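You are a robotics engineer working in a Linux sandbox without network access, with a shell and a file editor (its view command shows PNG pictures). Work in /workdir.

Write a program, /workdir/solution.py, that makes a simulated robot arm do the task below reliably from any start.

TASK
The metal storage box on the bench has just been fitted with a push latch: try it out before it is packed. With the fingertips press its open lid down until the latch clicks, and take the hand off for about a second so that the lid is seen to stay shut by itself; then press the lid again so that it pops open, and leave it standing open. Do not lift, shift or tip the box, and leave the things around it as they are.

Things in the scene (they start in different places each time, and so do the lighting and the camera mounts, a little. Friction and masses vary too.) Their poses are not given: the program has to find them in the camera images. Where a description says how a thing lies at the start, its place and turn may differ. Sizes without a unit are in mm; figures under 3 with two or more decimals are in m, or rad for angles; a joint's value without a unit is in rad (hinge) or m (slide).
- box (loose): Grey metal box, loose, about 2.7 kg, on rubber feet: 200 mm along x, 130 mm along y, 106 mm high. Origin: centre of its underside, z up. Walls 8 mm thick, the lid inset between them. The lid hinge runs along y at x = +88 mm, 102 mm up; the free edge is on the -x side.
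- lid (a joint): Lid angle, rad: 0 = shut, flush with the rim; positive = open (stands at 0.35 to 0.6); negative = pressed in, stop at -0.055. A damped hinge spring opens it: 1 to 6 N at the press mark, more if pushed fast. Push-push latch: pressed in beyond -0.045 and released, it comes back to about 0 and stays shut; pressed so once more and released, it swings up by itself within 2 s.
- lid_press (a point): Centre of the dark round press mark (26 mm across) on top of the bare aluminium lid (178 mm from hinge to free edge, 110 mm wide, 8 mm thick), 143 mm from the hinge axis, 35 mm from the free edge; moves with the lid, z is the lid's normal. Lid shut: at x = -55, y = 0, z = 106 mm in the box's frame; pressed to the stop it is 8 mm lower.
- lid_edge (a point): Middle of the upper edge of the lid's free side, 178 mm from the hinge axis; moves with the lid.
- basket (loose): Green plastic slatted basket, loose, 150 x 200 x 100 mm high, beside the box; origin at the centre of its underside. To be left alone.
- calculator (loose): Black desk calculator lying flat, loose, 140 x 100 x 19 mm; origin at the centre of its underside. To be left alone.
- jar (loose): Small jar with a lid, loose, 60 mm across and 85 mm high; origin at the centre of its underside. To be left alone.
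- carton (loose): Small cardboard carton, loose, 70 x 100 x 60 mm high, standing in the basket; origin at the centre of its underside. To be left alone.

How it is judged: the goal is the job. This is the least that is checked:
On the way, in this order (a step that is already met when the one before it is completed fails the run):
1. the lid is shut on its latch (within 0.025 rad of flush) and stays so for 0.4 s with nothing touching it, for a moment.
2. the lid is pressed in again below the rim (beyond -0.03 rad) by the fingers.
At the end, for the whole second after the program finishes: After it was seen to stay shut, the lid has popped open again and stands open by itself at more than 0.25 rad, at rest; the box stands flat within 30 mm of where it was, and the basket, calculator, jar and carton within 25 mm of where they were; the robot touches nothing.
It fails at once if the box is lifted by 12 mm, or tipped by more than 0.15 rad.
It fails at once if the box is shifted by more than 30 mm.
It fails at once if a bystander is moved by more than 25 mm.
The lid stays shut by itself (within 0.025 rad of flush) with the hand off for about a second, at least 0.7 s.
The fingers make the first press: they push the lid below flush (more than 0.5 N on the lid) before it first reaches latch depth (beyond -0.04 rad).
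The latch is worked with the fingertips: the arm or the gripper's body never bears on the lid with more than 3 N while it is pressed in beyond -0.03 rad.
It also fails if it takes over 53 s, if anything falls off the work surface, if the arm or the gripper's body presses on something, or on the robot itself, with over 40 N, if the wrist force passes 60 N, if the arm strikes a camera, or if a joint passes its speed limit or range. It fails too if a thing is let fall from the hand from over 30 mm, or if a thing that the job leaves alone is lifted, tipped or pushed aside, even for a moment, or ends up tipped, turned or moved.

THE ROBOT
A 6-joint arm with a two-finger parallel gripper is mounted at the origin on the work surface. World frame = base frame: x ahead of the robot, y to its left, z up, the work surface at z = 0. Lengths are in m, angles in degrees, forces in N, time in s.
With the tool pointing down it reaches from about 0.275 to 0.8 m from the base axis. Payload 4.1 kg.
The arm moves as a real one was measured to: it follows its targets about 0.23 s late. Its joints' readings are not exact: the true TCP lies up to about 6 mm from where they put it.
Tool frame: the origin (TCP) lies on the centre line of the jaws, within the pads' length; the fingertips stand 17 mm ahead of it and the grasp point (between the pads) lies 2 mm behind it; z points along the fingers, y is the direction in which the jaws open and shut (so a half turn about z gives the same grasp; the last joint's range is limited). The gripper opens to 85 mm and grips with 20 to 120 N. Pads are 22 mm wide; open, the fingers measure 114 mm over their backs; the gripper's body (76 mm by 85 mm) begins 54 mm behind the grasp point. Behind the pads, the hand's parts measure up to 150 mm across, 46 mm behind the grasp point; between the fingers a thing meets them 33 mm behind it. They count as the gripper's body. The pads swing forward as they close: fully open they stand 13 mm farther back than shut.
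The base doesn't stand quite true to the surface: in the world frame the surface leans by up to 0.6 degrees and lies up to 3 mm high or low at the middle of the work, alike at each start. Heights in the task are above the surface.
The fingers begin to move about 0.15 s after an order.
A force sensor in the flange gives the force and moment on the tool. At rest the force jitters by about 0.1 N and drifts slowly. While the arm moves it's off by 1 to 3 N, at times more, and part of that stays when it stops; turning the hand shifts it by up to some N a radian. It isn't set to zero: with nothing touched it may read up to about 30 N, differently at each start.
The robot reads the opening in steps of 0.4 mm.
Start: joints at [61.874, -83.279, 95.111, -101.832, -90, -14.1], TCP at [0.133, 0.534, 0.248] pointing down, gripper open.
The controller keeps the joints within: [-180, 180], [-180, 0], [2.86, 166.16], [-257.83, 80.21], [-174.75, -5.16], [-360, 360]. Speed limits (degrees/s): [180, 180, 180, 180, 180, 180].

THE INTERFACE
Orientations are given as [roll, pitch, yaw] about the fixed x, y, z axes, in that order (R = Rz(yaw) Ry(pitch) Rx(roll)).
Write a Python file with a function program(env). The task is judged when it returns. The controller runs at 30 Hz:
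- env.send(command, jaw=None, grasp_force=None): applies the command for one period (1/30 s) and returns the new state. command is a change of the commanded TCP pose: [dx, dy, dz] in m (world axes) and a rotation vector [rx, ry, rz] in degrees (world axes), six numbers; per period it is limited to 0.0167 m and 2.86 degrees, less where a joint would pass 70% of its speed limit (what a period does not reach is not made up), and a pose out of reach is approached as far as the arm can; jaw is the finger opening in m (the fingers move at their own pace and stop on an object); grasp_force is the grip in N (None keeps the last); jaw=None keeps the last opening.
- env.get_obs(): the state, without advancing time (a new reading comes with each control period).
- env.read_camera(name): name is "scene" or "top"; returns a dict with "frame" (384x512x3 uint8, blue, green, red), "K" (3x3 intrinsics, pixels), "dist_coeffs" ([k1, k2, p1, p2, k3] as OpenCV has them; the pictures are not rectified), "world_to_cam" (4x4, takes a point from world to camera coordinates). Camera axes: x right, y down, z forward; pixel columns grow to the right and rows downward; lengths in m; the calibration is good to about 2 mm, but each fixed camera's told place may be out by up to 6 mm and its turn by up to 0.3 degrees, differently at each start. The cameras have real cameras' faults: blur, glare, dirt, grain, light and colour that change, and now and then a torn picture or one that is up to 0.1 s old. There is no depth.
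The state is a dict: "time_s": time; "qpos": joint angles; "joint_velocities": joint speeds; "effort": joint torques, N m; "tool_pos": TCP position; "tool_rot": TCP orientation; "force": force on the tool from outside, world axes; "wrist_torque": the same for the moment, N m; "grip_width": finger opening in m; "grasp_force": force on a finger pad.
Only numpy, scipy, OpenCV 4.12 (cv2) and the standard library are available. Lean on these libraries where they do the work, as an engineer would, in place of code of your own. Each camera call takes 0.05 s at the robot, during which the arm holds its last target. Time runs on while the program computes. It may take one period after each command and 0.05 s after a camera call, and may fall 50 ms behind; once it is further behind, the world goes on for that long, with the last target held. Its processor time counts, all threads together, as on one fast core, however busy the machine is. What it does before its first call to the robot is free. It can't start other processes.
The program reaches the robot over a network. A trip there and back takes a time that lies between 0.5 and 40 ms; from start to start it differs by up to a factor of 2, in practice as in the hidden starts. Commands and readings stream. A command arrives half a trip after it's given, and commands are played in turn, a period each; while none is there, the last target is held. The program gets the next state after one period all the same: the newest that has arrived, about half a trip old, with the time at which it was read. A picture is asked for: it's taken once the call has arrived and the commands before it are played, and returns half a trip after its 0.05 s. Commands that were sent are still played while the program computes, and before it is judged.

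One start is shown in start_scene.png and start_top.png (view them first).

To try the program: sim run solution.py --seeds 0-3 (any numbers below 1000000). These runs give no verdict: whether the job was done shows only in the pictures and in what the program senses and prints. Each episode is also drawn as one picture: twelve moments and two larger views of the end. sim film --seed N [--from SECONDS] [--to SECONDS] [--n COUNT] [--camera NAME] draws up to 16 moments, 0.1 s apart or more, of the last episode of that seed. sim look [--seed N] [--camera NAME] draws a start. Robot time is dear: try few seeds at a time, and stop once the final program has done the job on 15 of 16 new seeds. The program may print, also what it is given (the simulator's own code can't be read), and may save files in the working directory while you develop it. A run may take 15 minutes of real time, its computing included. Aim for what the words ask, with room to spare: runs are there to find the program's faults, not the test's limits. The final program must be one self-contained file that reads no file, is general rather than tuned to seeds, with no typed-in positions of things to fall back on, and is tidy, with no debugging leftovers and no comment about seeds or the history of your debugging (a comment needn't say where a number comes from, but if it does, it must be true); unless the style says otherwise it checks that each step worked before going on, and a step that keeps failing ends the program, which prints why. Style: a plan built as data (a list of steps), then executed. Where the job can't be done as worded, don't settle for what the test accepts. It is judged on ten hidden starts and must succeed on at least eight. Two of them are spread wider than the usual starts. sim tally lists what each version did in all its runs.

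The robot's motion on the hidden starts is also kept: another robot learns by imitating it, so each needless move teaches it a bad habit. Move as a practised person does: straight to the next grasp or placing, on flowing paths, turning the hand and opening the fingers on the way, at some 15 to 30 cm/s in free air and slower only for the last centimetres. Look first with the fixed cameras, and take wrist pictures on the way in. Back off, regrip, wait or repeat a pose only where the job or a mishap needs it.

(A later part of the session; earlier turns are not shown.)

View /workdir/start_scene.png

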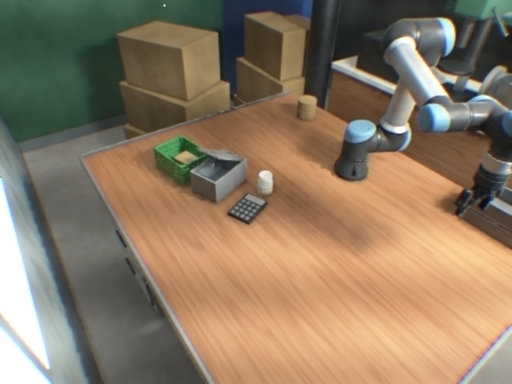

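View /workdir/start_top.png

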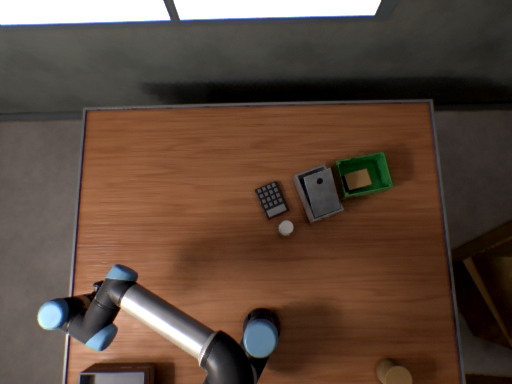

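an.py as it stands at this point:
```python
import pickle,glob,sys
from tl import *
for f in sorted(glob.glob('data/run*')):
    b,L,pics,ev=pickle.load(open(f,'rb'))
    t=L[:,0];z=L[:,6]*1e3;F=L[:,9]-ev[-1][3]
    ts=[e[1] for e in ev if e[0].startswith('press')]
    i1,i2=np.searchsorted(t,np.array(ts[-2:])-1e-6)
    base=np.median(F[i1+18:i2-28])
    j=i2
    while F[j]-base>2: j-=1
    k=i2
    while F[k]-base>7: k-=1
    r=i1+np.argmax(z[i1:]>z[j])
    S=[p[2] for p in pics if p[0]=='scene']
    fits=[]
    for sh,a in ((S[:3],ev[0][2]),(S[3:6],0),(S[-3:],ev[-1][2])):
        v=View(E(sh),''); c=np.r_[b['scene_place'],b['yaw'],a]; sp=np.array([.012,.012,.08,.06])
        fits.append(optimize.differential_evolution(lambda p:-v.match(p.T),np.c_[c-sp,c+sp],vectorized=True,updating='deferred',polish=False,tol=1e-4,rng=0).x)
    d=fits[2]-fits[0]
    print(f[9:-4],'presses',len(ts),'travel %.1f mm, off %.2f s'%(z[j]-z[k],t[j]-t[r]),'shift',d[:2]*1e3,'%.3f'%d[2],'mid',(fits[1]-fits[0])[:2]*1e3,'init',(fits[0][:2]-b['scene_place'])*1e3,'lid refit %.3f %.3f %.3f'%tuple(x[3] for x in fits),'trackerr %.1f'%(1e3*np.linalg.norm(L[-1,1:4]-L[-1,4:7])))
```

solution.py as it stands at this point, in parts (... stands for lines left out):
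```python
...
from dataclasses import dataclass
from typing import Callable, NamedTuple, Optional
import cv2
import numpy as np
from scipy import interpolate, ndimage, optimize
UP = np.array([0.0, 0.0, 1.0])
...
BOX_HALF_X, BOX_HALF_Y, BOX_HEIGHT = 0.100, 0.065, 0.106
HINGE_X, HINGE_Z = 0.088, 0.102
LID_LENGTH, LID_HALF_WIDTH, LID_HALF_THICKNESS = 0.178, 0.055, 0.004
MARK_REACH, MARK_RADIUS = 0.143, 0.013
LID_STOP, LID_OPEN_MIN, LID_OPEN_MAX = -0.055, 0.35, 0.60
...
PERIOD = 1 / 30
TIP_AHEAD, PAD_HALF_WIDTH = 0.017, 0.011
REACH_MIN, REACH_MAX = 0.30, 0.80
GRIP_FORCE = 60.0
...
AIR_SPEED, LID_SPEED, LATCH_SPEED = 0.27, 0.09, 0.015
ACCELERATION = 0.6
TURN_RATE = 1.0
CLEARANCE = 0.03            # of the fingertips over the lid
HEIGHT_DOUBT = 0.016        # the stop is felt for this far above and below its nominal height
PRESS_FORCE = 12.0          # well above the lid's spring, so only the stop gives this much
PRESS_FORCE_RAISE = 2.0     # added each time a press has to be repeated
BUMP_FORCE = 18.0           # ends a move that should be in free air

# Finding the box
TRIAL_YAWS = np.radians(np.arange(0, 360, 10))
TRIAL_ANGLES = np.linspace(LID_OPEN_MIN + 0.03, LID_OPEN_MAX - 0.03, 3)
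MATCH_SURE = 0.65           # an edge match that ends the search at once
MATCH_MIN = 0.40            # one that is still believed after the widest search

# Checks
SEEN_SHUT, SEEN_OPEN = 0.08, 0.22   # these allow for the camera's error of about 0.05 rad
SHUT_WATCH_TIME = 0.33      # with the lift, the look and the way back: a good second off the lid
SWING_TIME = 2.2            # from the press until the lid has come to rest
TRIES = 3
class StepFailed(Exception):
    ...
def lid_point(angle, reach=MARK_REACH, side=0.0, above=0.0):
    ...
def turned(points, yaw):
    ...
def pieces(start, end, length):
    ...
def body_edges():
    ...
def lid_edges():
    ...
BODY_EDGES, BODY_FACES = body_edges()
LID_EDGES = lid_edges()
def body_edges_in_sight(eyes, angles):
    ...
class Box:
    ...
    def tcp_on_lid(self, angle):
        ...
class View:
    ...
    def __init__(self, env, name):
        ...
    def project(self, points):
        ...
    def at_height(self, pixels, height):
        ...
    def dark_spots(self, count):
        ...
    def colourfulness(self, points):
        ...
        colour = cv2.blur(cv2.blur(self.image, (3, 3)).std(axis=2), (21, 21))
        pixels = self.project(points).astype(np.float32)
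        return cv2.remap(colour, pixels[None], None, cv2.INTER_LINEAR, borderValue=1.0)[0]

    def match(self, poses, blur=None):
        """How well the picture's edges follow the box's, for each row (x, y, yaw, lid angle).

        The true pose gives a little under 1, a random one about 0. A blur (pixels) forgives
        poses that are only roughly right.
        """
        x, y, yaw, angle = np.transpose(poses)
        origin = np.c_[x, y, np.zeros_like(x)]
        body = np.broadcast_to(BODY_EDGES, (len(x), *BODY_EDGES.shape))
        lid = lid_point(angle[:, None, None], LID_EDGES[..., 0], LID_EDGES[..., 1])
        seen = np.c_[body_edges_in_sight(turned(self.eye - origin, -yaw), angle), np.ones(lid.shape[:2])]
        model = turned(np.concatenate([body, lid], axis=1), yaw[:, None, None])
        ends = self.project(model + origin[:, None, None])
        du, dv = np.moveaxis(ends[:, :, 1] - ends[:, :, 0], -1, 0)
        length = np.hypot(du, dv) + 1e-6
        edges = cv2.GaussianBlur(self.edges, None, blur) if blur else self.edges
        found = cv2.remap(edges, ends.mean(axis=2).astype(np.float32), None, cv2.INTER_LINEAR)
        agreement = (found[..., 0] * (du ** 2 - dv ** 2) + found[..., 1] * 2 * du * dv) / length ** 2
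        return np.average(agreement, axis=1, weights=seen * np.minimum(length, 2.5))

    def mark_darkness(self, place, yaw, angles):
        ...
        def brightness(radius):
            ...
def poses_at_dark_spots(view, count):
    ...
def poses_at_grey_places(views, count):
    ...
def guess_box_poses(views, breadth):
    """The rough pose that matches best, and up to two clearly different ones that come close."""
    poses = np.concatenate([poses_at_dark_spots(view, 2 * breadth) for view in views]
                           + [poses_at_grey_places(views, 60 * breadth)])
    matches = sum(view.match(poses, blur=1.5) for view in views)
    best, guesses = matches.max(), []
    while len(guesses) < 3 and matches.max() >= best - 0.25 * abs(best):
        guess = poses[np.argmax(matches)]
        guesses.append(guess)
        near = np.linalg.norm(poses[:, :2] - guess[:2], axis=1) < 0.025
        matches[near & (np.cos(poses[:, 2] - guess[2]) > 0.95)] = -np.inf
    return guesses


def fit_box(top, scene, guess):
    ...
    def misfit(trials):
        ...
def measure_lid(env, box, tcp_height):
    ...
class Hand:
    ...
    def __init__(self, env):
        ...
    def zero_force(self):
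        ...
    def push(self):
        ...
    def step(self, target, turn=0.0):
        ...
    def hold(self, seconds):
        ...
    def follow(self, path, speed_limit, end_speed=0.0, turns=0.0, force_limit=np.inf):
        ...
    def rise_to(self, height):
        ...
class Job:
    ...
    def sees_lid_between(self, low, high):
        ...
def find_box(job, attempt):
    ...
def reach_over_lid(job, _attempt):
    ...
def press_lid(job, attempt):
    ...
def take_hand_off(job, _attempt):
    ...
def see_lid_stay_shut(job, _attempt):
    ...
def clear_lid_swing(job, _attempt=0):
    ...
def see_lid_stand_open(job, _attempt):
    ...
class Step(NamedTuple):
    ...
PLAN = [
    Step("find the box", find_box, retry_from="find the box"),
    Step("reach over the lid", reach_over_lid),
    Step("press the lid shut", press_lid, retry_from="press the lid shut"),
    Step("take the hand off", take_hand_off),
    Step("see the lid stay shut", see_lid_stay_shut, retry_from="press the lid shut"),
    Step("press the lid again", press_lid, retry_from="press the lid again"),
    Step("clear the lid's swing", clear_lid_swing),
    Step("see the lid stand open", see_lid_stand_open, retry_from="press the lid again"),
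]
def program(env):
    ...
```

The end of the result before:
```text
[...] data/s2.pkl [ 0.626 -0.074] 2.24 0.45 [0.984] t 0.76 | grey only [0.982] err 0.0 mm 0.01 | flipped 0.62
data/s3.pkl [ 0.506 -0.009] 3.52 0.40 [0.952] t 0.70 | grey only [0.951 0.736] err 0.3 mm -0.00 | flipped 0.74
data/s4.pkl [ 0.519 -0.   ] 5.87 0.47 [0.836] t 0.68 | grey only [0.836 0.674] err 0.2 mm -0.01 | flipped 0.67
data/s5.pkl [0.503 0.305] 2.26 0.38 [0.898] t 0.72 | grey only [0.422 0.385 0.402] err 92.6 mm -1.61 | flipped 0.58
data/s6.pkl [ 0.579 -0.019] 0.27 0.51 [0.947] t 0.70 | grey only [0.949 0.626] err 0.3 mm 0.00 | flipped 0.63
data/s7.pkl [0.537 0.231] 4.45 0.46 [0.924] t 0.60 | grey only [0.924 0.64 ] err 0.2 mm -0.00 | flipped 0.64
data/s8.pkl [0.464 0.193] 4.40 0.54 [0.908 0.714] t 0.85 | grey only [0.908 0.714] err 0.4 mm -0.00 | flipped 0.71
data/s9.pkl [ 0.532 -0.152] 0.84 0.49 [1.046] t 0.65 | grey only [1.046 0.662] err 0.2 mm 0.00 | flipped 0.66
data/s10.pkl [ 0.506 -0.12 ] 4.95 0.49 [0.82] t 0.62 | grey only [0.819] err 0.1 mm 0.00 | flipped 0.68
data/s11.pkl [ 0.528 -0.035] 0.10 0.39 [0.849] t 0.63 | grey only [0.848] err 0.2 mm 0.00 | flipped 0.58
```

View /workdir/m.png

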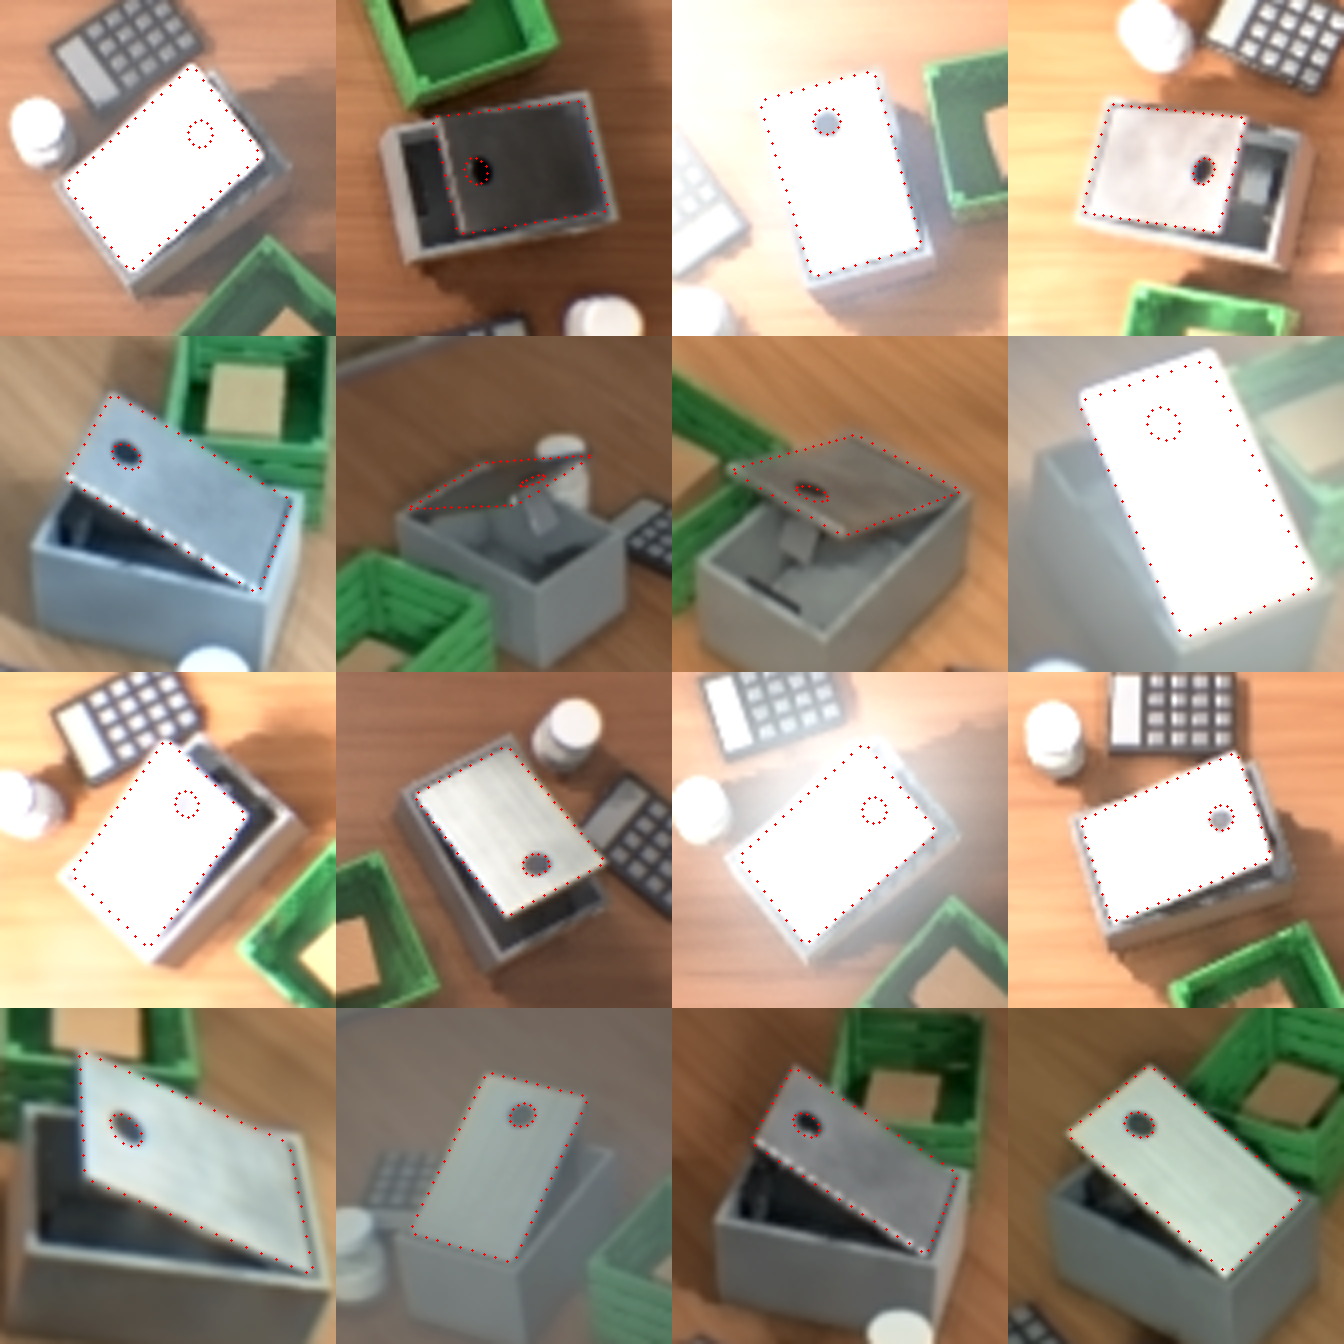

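```bash
cd /workdir; python3 - <<'E'
s=open('solution.py').read()
def rep(a,b):
    global s
    assert s.count(a)==1,a
    s=s.replace(a,b)
rep('MATCH_SURE = 0.65','MATCH_SURE = 0.75');rep('MATCH_MIN = 0.40','MATCH_MIN = 0.52')
rep('''    matches = sum(view.match(poses, blur=1.5) for view in views)
''','''    matches = np.concatenate([sum(view.match(batch, blur=1.5) for view in views)
                              for batch in np.array_split(poses, 6 * breadth)])
''')
rep('The true pose gives a little under 1, a random one about 0.','The true pose gives about 0.9, a random one about 0.')
open('solution.py','w').write(s)
E
mkdir -p old; mv data/run* data/probe* old/
cat solution.py dev_tail.py > dev.py
cat > fault_tail.py <<'E'

def _shallow(job,a):
    if a: return press_lid(job,a)
    h=job.hand; h.follow(np.linspace(h.target,job.box.tcp_on_lid(0.02),80),0.06); h.hold(.4)
    job.pressed=dict(h.state,tool_pos=h.state['tool_pos']-0.006*UP)
PLAN[:]=[s._replace(action=_shallow) if s.action is press_lid else s for s in PLAN]
E
cat dev.py fault_tail.py > dev2.py
for s in 119 126 114; do sim run dev.py --seeds $s; done; python3 an.py; sim run dev2.py --seeds 129
```

```text
seed 119: ran (11.37 s, 0.83 s of it while the program computed)
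  peaks (forces smoothed over 0.04 s; joint_speed as a share of its limit): {'wrist_N': 21.54, 'joint_speed': 0.18}
  printed:
    The latch held and let go; the lid stands open at 0.37 rad.
    /workdir/data/run_0.509_0.324.pkl yaw 1.37 1.1s 0.496 | 3.2s 0.496 | 5.3s 0.496 | 5.8s 0.496 | 6.3s 0.025 | 7.7s 0.025 | 8.7s 0.025 | 10.1s 0.370
    stop z 103.3 peak 21.5 spring max 5.8 ; stop z 103.4 peak 21.0 spring max 5.8
seed 119 drawn, picture: /workdir/pics/film_30_119.png
1 run
seed 126: ran (10.71 s, 0.57 s of it while the program computed)
  peaks (forces smoothed over 0.04 s; joint_speed as a share of its limit): {'wrist_N': 22.62, 'joint_speed': 0.36}
  printed:
    The latch held and let go; the lid stands open at 0.34 rad.
    /workdir/data/run_0.488_0.416.pkl yaw 2.39 0.9s 0.427 | 2.8s 0.427 | 4.7s 0.427 | 5.2s 0.427 | 5.7s 0.015 | 7.1s 0.015 | 8.0s 0.015 | 9.4s 0.345
    stop z 104.9 peak 21.3 spring max 5.7 ; stop z 104.7 peak 21.1 spring max 5.8
seed 126 drawn, picture: /workdir/pics/film_31_126.png
1 run
seed 114: ran (12.82 s, 0.57 s of it while the program computed)
  peaks (forces smoothed over 0.04 s; joint_speed as a share of its limit): {'wrist_N': 24.65, 'joint_speed': 0.31}
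  printed:
    The latch held and let go; the lid stands open at 0.31 rad.
    /workdir/data/run_0.469_-0.243.pkl yaw 4.91 0.9s 0.450 | 4.3s 0.450 | 6.5s 0.450 | 7.1s 0.450 | 7.6s -0.045 | 9.2s -0.045 | 10.2s -0.045 | 11.5s 0.310
    stop z 99.6 peak 21.6 spring max 5.6 ; stop z 99.4 peak 23.3 spring max 5.5
seed 114 drawn, picture: /workdir/pics/film_32_114.png
1 run
0.469_-0.243 presses 2 travel 7.8 mm, off 1.58 s shift [-0.17  0.  ] -0.003 mid [0.76 1.55] init [-0.99 -0.29] lid refit 0.451 -0.051 0.298 trackerr 0.0
0.488_0.416 presses 2 travel 7.8 mm, off 1.32 s shift [ 0.89 -0.11] 0.005 mid [0.29 0.59] init [ 0.43 -0.02] lid refit 0.430 0.014 0.348 trackerr 0.0
0.509_0.324 presses 2 travel 8.4 mm, off 1.35 s shift [ 1.62 -0.57] 0.011 mid [0.09 0.04] init [-0.6   0.17] lid refit 0.556 0.006 0.384 trackerr 0.0
seed 129: ran (19.1 s, 0.64 s of it while the program computed)
  peaks (forces smoothed over 0.04 s; joint_speed as a share of its limit): {'wrist_N': 25.68, 'joint_speed': 0.31}
  printed:
    Could not see the lid stay shut: the lid came back up to 0.19 rad.
    Could not see the lid stand open: the lid stayed down at -0.02 rad.
    The latch held and let go; the lid stands open at 0.32 rad.
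    /workdir/data/run_0.534_-0.009.pkl yaw 2.21 0.9s 0.507 | 3.9s 0.507 | 6.1s 0.507 | 6.6s 0.507 | 7.2s 0.195 | 8.8s 0.195 | 9.3s 0.195 | 9.8s -0.015 | 10.8s -0.015 | 11.8s -0.015 | 13.4s -0.015 | 15.4s -0.015 | 16.4s -0.015 | 17.7s 0.325
    stop z 109.8 peak 4.8 spring max 5.8 ; stop z 101.3 peak 23.1 spring max 5.6 ; stop z 109.8 peak 4.3 spring max 5.2 ; stop z 101.1 peak 24.3 spring max 5.9
seed 129 drawn, picture: /workdir/pics/film_33_129.png
1 run
```

View /workdir/pics/film_32_114.png

```bash
cd /workdir; sed -n '1,55p;200,460p' solution.py
```

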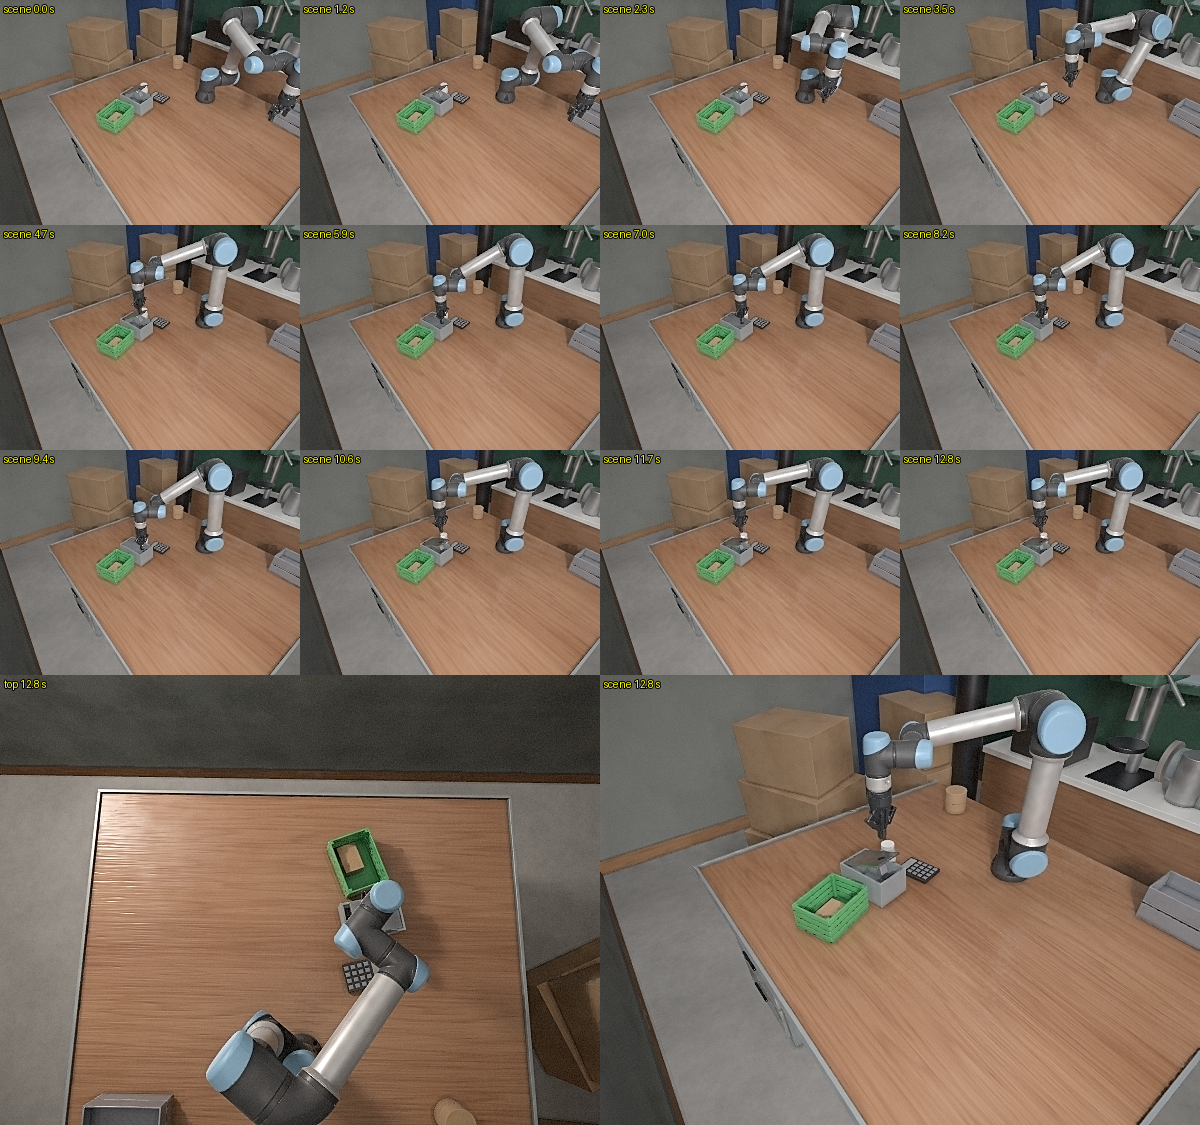

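```text
"""Try out a box's push latch: press the lid shut, let go, press it again, leave it open.

The box is found by fitting a model of its edges to the pictures of both fixed cameras.
The shut fingers follow the arc of the press mark until they feel the lid's stop, and the
scene camera checks the lid after each press. The steps are listed in PLAN, at the end.
Units are m, rad, s and N unless a name or comment says otherwise.
"""
from dataclasses import dataclass
from typing import Callable, NamedTuple, Optional

import cv2
import numpy as np
from scipy import interpolate, ndimage, optimize

UP = np.array([0.0, 0.0, 1.0])

# The box, in its own frame
BOX_HALF_X, BOX_HALF_Y, BOX_HEIGHT = 0.100, 0.065, 0.106
HINGE_X, HINGE_Z = 0.088, 0.102
LID_LENGTH, LID_HALF_WIDTH, LID_HALF_THICKNESS = 0.178, 0.055, 0.004
MARK_REACH, MARK_RADIUS = 0.143, 0.013
LID_STOP, LID_OPEN_MIN, LID_OPEN_MAX = -0.055, 0.35, 0.60

# The robot
PERIOD = 1 / 30
TIP_AHEAD, PAD_HALF_WIDTH = 0.017, 0.011
REACH_MIN, REACH_MAX = 0.30, 0.80
GRIP_FORCE = 60.0

# Motion
AIR_SPEED, LID_SPEED, LATCH_SPEED = 0.27, 0.09, 0.015
ACCELERATION = 0.6
TURN_RATE = 1.0
CLEARANCE = 0.03            # of the fingertips over the lid
HEIGHT_DOUBT = 0.016        # the stop is felt for this far above and below its nominal height
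PRESS_FORCE = 12.0          # well above the lid's spring, so only the stop gives this much
PRESS_FORCE_RAISE = 2.0     # added each time a press has to be repeated
BUMP_FORCE = 18.0           # ends a move that should be in free air

# Finding the box
TRIAL_YAWS = np.radians(np.arange(0, 360, 10))
TRIAL_ANGLES = np.linspace(LID_OPEN_MIN + 0.03, LID_OPEN_MAX - 0.03, 3)
MATCH_SURE = 0.75           # an edge match that ends the search at once
MATCH_MIN = 0.52            # one that is still believed after the widest search

# Checks
SEEN_SHUT, SEEN_OPEN = 0.08, 0.22   # these allow for the camera's error of about 0.05 rad
SHUT_WATCH_TIME = 0.33      # with the lift, the look and the way back: a good second off the lid
SWING_TIME = 2.2            # from the press until the lid has come to rest
TRIES = 3


class StepFailed(Exception):
    """A step did not have its effect; the message says why."""

        return np.average(agreement, axis=1, weights=seen * np.minimum(length, 2.5))

    def mark_darkness(self, place, yaw, angles):
        """For each lid angle, how much darker the mark's place is than the lid around it."""
        phase = np.linspace(0, 2 * np.pi, 16, endpoint=False)

        def brightness(radius):
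            circle = lid_point(angles[:, None], MARK_REACH + radius * np.cos(phase), radius * np.sin(phase))
            pixels = self.project(turned(circle, yaw) + [*place, 0]).astype(np.float32)
            return cv2.remap(self.image, pixels, None, cv2.INTER_LINEAR).mean(axis=2)

        around = np.percentile(brightness(1.6 * MARK_RADIUS), 20, axis=1)
        return np.maximum(around - brightness(0.6 * MARK_RADIUS).mean(axis=1), 0)


def poses_at_dark_spots(view, count):
    """Rough poses (x, y, yaw, lid angle) that put the press mark on one of a view's dark spots."""
    spots = view.dark_spots(count)
    spot, yaw, angle = (axis.ravel() for axis in np.meshgrid(range(len(spots)), TRIAL_YAWS, TRIAL_ANGLES))
    mark = turned(lid_point(angle), yaw)
    return np.c_[(view.at_height(spots[spot], mark[:, 2]) - mark)[:, :2], yaw, angle]


def poses_at_grey_places(views, count):
    """Rough poses at the places that look greyest in both views, as glare can wipe out the mark."""
    places = np.mgrid[0:REACH_MAX:0.014, -REACH_MAX:REACH_MAX:0.014].reshape(2, -1).T
    radius = np.linalg.norm(places, axis=1)
    places = places[(radius > REACH_MIN) & (radius < REACH_MAX)]
    centres = np.c_[places, np.full(len(places), 0.8 * BOX_HEIGHT)]
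    greyest = np.argsort(sum(view.colourfulness(centres) for view in views))[:count]
    place, yaw = (axis.ravel() for axis in np.meshgrid(greyest, TRIAL_YAWS))
    return np.c_[places[place], yaw, np.full(len(yaw), TRIAL_ANGLES.mean())]


def guess_box_poses(views, breadth):
    """The rough pose that matches best, and up to two clearly different ones that come close."""
    poses = np.concatenate([poses_at_dark_spots(view, 2 * breadth) for view in views]
                           + [poses_at_grey_places(views, 60 * breadth)])
    matches = np.concatenate([sum(view.match(batch, blur=1.5) for view in views)
                              for batch in np.array_split(poses, 6 * breadth)])
    best, guesses = matches.max(), []
    while len(guesses) < 3 and matches.max() >= best - 0.25 * abs(best):
        guess = poses[np.argmax(matches)]
        guesses.append(guess)
        near = np.linalg.norm(poses[:, :2] - guess[:2], axis=1) < 0.025
        matches[near & (np.cos(poses[:, 2] - guess[2]) > 0.95)] = -np.inf
    return guesses


def fit_box(top, scene, guess):
    """Refine a pose in both views; returns the Box and its match.

    The cameras' calibrations are not exact, so they may disagree a little about the place.
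    """
    def misfit(trials):
        poses, split = trials[:4].T, np.pad(trials[4:].T, ((0, 0), (0, 2)))
        return -(top.match(poses + split) + scene.match(poses - split)) / 2

    centre, span = np.r_[guess, 0, 0], np.array([0.018, 0.018, 0.15, 0.15, 0.012, 0.012])
    fit = optimize.differential_evolution(
        misfit, np.c_[centre - span, centre + span], x0=centre, popsize=8, maxiter=55, tol=0.003,
        vectorized=True, updating="deferred", polish=False, rng=np.random.default_rng(0))
    return Box(fit.x[:2], fit.x[:2] - fit.x[4:], *fit.x[2:4]), -fit.fun


def measure_lid(env, box, tcp_height):
    """The lid's angle now, out of those that the hand above it leaves room for.

    The arm hides the box from above, so only the scene camera is asked.
    """
    angles = np.arange(LID_STOP, box.start_angle + 0.05, 0.005)
    angles = angles[box.tcp_on_lid(angles)[:, 2] < tcp_height]
    scene = View(env, "scene")
    matches = scene.match([(*box.scene_place, box.yaw, angle) for angle in angles])
    return angles[np.argmax(matches + scene.mark_darkness(box.scene_place, box.yaw, angles))]


# ---------------------------------------------------------------- moving

class Hand:
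    """Streams smooth paths to the arm, with the fingers shut and pointing down."""

    def __init__(self, env):
        self.env = env
        self.state = env.get_obs()
        self.target = np.array(self.state["tool_pos"])
        self.speed = 0.0
        self.forces = [self.state["force"][2]]
        self.force_zero = self.forces[0]

    def zero_force(self):
        """Take the last half second, spent in free air, as the sensor's zero."""
        self.force_zero = np.median(self.forces[-15:])

    def push(self):
        """How hard the fingers are pushing down."""
        return np.mean(self.forces[-2:]) - self.force_zero

    def step(self, target, turn=0.0):
        command = [*(target - self.target), 0.0, 0.0, np.degrees(turn)]
        self.state = self.env.send(command, jaw=0.0, grasp_force=GRIP_FORCE)
        self.target = target
        self.forces.append(self.state["force"][2])

    def hold(self, seconds):
        for _ in range(round(seconds / PERIOD)):
            self.step(self.target)

    def follow(self, path, speed_limit, end_speed=0.0, turns=0.0, force_limit=np.inf):
        """Run along a finely sampled path; returns True if the force limit ended the move.

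        The speed limit and the turn made so far are given per point, or as one number for all.
        """
        gaps = np.linalg.norm(np.diff(path, axis=0), axis=1)
        along = np.r_[0, np.cumsum(gaps)]
        limits = np.r_[self.speed, np.broadcast_to(speed_limit, len(path))[1:-1], end_speed]
        speeds = np.sqrt(np.min(limits ** 2 + 2 * ACCELERATION * abs(along - along[:, None]), axis=1))
        times = np.r_[0, np.cumsum(2 * gaps / (speeds[:-1] + speeds[1:]))]
        ticks = np.linspace(0, times[-1], int(np.ceil(times[-1] / PERIOD)) + 1)
        knots = np.c_[path, np.broadcast_to(turns, len(path))]
        poses = interpolate.make_interp_spline(times, knots, k=1)(ticks)
        for target, turn in zip(poses[1:, :3], np.diff(poses[:, 3])):
            self.step(target, turn)
            if self.push() > force_limit:
                self.speed = 0.0
                return True
        self.speed = end_speed
        return False

    def rise_to(self, height):
        if height > self.target[2] + 0.001:
            self.follow(np.linspace(self.target, [*self.target[:2], height], 60), AIR_SPEED)


# ---------------------------------------------------------------- the steps

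@dataclass
class Job:
    """What the steps share."""
    env: object
    hand: Hand
    box: Optional[Box] = None
    lid_angle: Optional[float] = None   # as last seen
    pressed: Optional[dict] = None      # the robot's state when it last felt the lid's stop

    def sees_lid_between(self, low, high):
        """Whether the lid's angle is in this range; a no is confirmed by a second look."""
        for _ in range(2):
            self.lid_angle = measure_lid(self.env, self.box, self.hand.target[2])
            if low <= self.lid_angle <= high:
                return True
        return False


def find_box(job, attempt):
    """Locate the box and its open lid; each further attempt searches more widely."""
    top, scene = View(job.env, "top"), View(job.env, "scene")
    fits = [fit_box(top, scene, guess) for guess in guess_box_poses((top, scene), 3 ** attempt)]
    box, match = max(fits, key=lambda fit: fit[1])
    if match < (MATCH_SURE if attempt < TRIES - 1 else MATCH_MIN):
        raise StepFailed(f"nothing in the pictures fits the open box (best match {match:.2f})")
    job.box, job.lid_angle = box, box.start_angle


def reach_over_lid(job, _attempt):
    """Sweep over and down towards the mark, lining the jaws up with the hinge; ends moving."""
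    hand, box = job.hand, job.box
    start, end = hand.target, box.tcp_on_lid(job.lid_angle) + CLEARANCE * UP
    controls = np.array([start, (start + end) / 2 + 0.05 * UP, end + 0.07 * UP, end])
    path = interpolate.BPoly(controls[:, None], [0, 1])(np.linspace(0, 1, 200))
    path[:, :2] *= np.maximum(1, REACH_MIN / np.linalg.norm(path[:, :2], axis=1))[:, None]
    travel = np.linalg.norm((path - start)[:, :2], axis=1)
    turn = (box.yaw - np.radians(hand.state["tool_rot"][2]) + np.pi / 2) % np.pi - np.pi / 2
    speed = travel[-1] / max(travel[-1] / AIR_SPEED, abs(turn) / TURN_RATE)
    if hand.follow(path, speed, LID_SPEED, turn * travel / travel[-1], force_limit=BUMP_FORCE):
        raise StepFailed("the hand met something on its way to the lid")
    if hand.state["grip_width"] > 0.005:
        raise StepFailed("the fingers did not shut")
    hand.zero_force()


def press_lid(job, attempt):
    """Go down along the mark's arc, slowly at the end, until the lid is felt on its stop."""
    hand, box = job.hand, job.box
    stop = box.tcp_on_lid(LID_STOP)
    arc = box.tcp_on_lid(np.linspace(max(job.lid_angle, 0.0), LID_STOP, 100, endpoint=False))
    way = np.r_[arc, np.linspace(stop, stop - HEIGHT_DOUBT * UP, 30)]
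    way = way[way[:, 2] < hand.target[2] - 0.005]
    path = np.r_[np.linspace(hand.target, way[0], 60, endpoint=False), way]
    limits = np.select([path[:, 2] < stop[2] + HEIGHT_DOUBT, path[:, 2] < way[0, 2] + CLEARANCE],
                       [LATCH_SPEED, LID_SPEED], AIR_SPEED)
    stopped = hand.follow(path, limits, force_limit=PRESS_FORCE + attempt * PRESS_FORCE_RAISE)
    height = hand.state["tool_pos"][2]
    if not stopped or height > stop[2] + HEIGHT_DOUBT:
        hand.rise_to(height + CLEARANCE)
        raise StepFailed("the fingers were blocked above the lid's stop" if stopped
                         else "the fingers did not feel the lid's stop")
    job.pressed = hand.state


def take_hand_off(job, _attempt):
    """Lift just far enough that a lid which has not latched is seen to follow."""
    latch_travel = -LID_STOP * MARK_REACH
    job.hand.rise_to(job.pressed["tool_pos"][2] + latch_travel + CLEARANCE)


def see_lid_stay_shut(job, _attempt):
    job.hand.hold(SHUT_WATCH_TIME)
    if not job.sees_lid_between(-np.inf, SEEN_SHUT):
        raise StepFailed(f"the lid came back up to {job.lid_angle:.2f} rad")


def clear_lid_swing(job, _attempt=0):
    """Lift the fingertips above the highest place the lid's free edge can reach."""
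    job.hand.rise_to(lid_point(LID_OPEN_MAX, LID_LENGTH)[2] + CLEARANCE + TIP_AHEAD)


def see_lid_stand_open(job, _attempt):
    job.hand.hold(job.pressed["time_s"] + SWING_TIME - job.hand.state["time_s"])
    if not job.sees_lid_between(SEEN_OPEN, np.inf):
        raise StepFailed(f"the lid stayed down at {job.lid_angle:.2f} rad")


class Step(NamedTuple):
    name: str
    action: Callable                    # called with the job and how often this step has run before
    retry_from: Optional[str] = None    # where to take the plan up again if this step fails


PLAN = [
    Step("find the box", find_box, retry_from="find the box"),
    Step("reach over the lid", reach_over_lid),
    Step("press the lid shut", press_lid, retry_from="press the lid shut"),
    Step("take the hand off", take_hand_off),
    Step("see the lid stay shut", see_lid_stay_shut, retry_from="press the lid shut"),
    Step("press the lid again", press_lid, retry_from="press the lid again"),
    Step("clear the lid's swing", clear_lid_swing),
    Step("see the lid stand open", see_lid_stand_open, retry_from="press the lid again"),
]


def program(env):
    job = Job(env, Hand(env))
    names = [step.name for step in PLAN]
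    runs = dict.fromkeys(names, 0)
    index = 0
    while index < len(PLAN):
        step = PLAN[index]
        runs[step.name] += 1
        try:
            step.action(job, runs[step.name] - 1)
            index += 1
        except StepFailed as why:
            print(f"Could not {step.name}: {why}.")
            if step.retry_from is None or runs[step.name] >= TRIES:
                print("Giving up.")
                if job.box is not None:
                    clear_lid_swing(job)
                return
            index = names.index(step.retry_from)
    print(f"The latch held and let go; the lid stands open at {job.lid_angle:.2f} rad.")
```

```bash
cd /workdir; sim run solution.py --seeds 2000-2003 | grep -v drawn; sim run solution.py --seeds 2004-2007 | grep -v drawn
```

```text
seed 2000: ran (11.92 s, 0.58 s of it while the program computed)
  peaks (forces smoothed over 0.04 s; joint_speed as a share of its limit): {'wrist_N': 23.41, 'joint_speed': 0.39}
  printed:
    The latch held and let go; the lid stands open at 0.37 rad.
seed 2001: ran (12.66 s, 0.54 s of it while the program computed)
  peaks (forces smoothed over 0.04 s; joint_speed as a share of its limit): {'wrist_N': 23.1, 'joint_speed': 0.21}
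  printed:
    The latch held and let go; the lid stands open at 0.33 rad.
seed 2002: ran (10.87 s, 0.76 s of it while the program computed)
  peaks (forces smoothed over 0.04 s; joint_speed as a share of its limit): {'wrist_N': 23.5, 'joint_speed': 0.18}
  printed:
    The latch held and let go; the lid stands open at 0.35 rad.
seed 2003: ran (11.66 s, 0.52 s of it while the program computed)
  peaks (forces smoothed over 0.04 s; joint_speed as a share of its limit): {'wrist_N': 25.17, 'joint_speed': 0.38}
  printed:
    The latch held and let go; the lid stands open at 0.31 rad.
4 run
seed 2004: ran (12.52 s, 0.54 s of it while the program computed)
  peaks (forces smoothed over 0.04 s; joint_speed as a share of its limit): {'wrist_N': 22.42, 'joint_speed': 0.38}
  printed:
    The latch held and let go; the lid stands open at 0.29 rad.
seed 2005: ran (11.7 s, 0.56 s of it while the program computed)
  peaks (forces smoothed over 0.04 s; joint_speed as a share of its limit): {'wrist_N': 22.07, 'joint_speed': 0.22}
  printed:
    The latch held and let go; the lid stands open at 0.32 rad.
seed 2006: ran (11.6 s, 0.69 s of it while the program computed)
  peaks (forces smoothed over 0.04 s; joint_speed as a share of its limit): {'wrist_N': 22.39, 'joint_speed': 0.3}
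  printed:
    The latch held and let go; the lid stands open at 0.31 rad.
seed 2007: ran (11.81 s, 0.69 s of it while the program computed)
  peaks (forces smoothed over 0.04 s; joint_speed as a share of its limit): {'wrist_N': 22.62, 'joint_speed': 0.24}
  printed:
    The latch held and let go; the lid stands open at 0.33 rad.
4 run
```

```bash
cd /workdir; sim run solution.py --seeds 2008-2011 | grep -v drawn; sim run solution.py --seeds 2012-2015 | grep -v drawn; sim tally | tail -4
python3 - <<'E'
import cv2,glob,numpy as np
R=[]
for s in range(2000,2016):
    im=cv2.imread(glob.glob(f'pics/film_*_{s}.png')[0])
    t=lambda k: cv2.resize(im[225*(k//4):,300*(k%4):][70:180,105:225],None,fx=2.7,fy=2.2,interpolation=cv2.INTER_CUBIC)
    R.append(np.hstack([t(0),t(6),t(11)]))
cv2.imwrite('m.png',np.hstack([np.vstack(R[:8]),np.vstack(R[8:])]))
E
sim film --seed 2004 --from 5.8 --to 10.3 --n 16 --camera scene
```

View /workdir/m.png

```text
seed 2008: ran (11.63 s, 0.53 s of it while the program computed)
  peaks (forces smoothed over 0.04 s; joint_speed as a share of its limit): {'wrist_N': 23.64, 'joint_speed': 0.33}
  printed:
    The latch held and let go; the lid stands open at 0.30 rad.
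seed 2009: ran (11.96 s, 0.82 s of it while the program computed)
  peaks (forces smoothed over 0.04 s; joint_speed as a share of its limit): {'wrist_N': 22.51, 'joint_speed': 0.18}
  printed:
    The latch held and let go; the lid stands open at 0.36 rad.
seed 2010: ran (12.27 s, 0.72 s of it while the program computed)
  peaks (forces smoothed over 0.04 s; joint_speed as a share of its limit): {'wrist_N': 22.07, 'joint_speed': 0.19}
  printed:
    The latch held and let go; the lid stands open at 0.29 rad.
seed 2011: ran (12.92 s, 0.6 s of it while the program computed)
  peaks (forces smoothed over 0.04 s; joint_speed as a share of its limit): {'wrist_N': 22.73, 'joint_speed': 0.23}
  printed:
    The latch held and let go; the lid stands open at 0.29 rad.
4 run
seed 2012: ran (12.92 s, 0.57 s of it while the program computed)
  peaks (forces smoothed over 0.04 s; joint_speed as a share of its limit): {'wrist_N': 21.62, 'joint_speed': 0.29}
  printed:
    The latch held and let go; the lid stands open at 0.35 rad.
seed 2013: ran (12.83 s, 0.56 s of it while the program computed)
  peaks (forces smoothed over 0.04 s; joint_speed as a share of its limit): {'wrist_N': 24.48, 'joint_speed': 0.33}
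  printed:
    The latch held and let go; the lid stands open at 0.36 rad.
seed 2014: ran (11.9 s, 0.58 s of it while the program computed)
  peaks (forces smoothed over 0.04 s; joint_speed as a share of its limit): {'wrist_N': 21.57, 'joint_speed': 0.18}
  printed:
    The latch held and let go; the lid stands open at 0.32 rad.
seed 2015: ran (12.67 s, 0.56 s of it while the program computed)
  peaks (forces smoothed over 0.04 s; joint_speed as a share of its limit): {'wrist_N': 23.3, 'joint_speed': 0.3}
  printed:
    The latch held and let go; the lid stands open at 0.32 rad.
4 run
version 5, dev2.py: 3 runs, on seeds 1-3; peak wrist force 24 N, highest fall 0 mm, largest shift of a thing to be left alone 0 mm
version 6, dev.py: 3 runs, on seeds 114,119,126; peak wrist force 25 N, highest fall 0 mm, largest shift of a thing to be left alone 0 mm
version 7, dev2.py: 1 runs, on seeds 129; peak wrist force 26 N, highest fall 0 mm, largest shift of a thing to be left alone 0 mm
version 8, solution.py as it stands: 16 runs, on seeds 2000-2015; peak wrist force 25 N, highest fall 0 mm, largest shift of a thing to be left alone 0 mm
picture: /workdir/pics/part_0_2004.png
```

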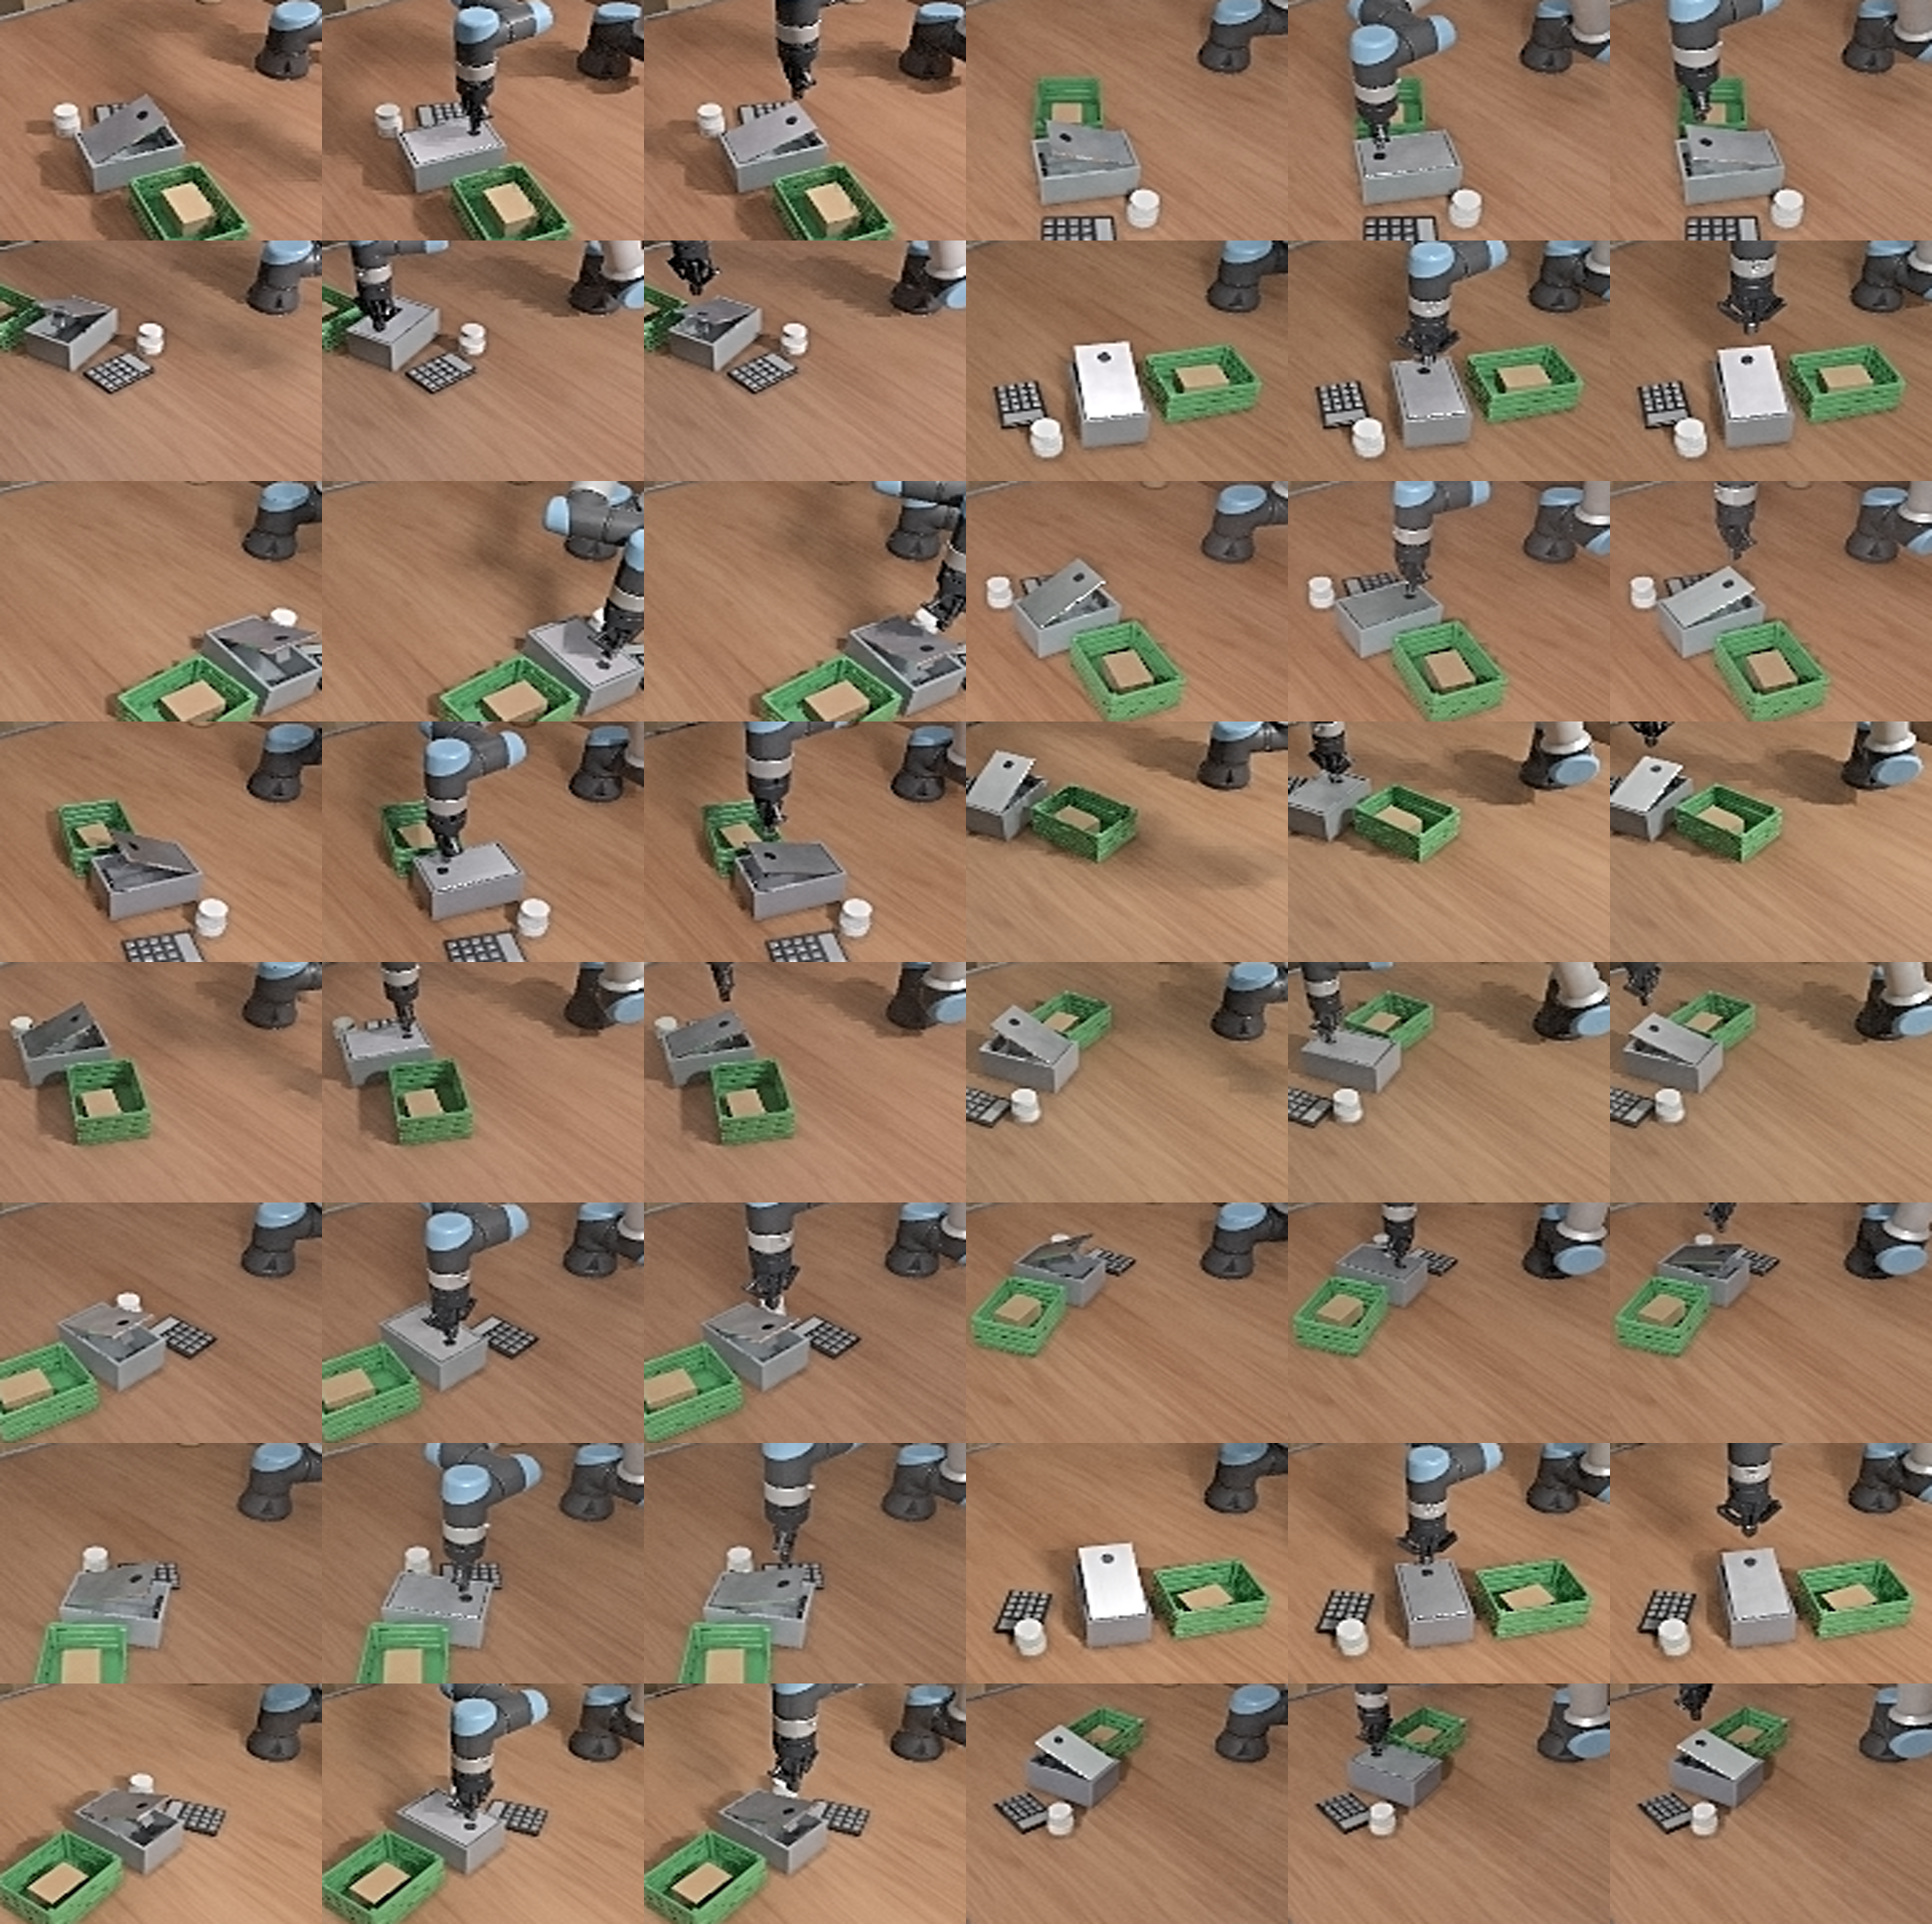

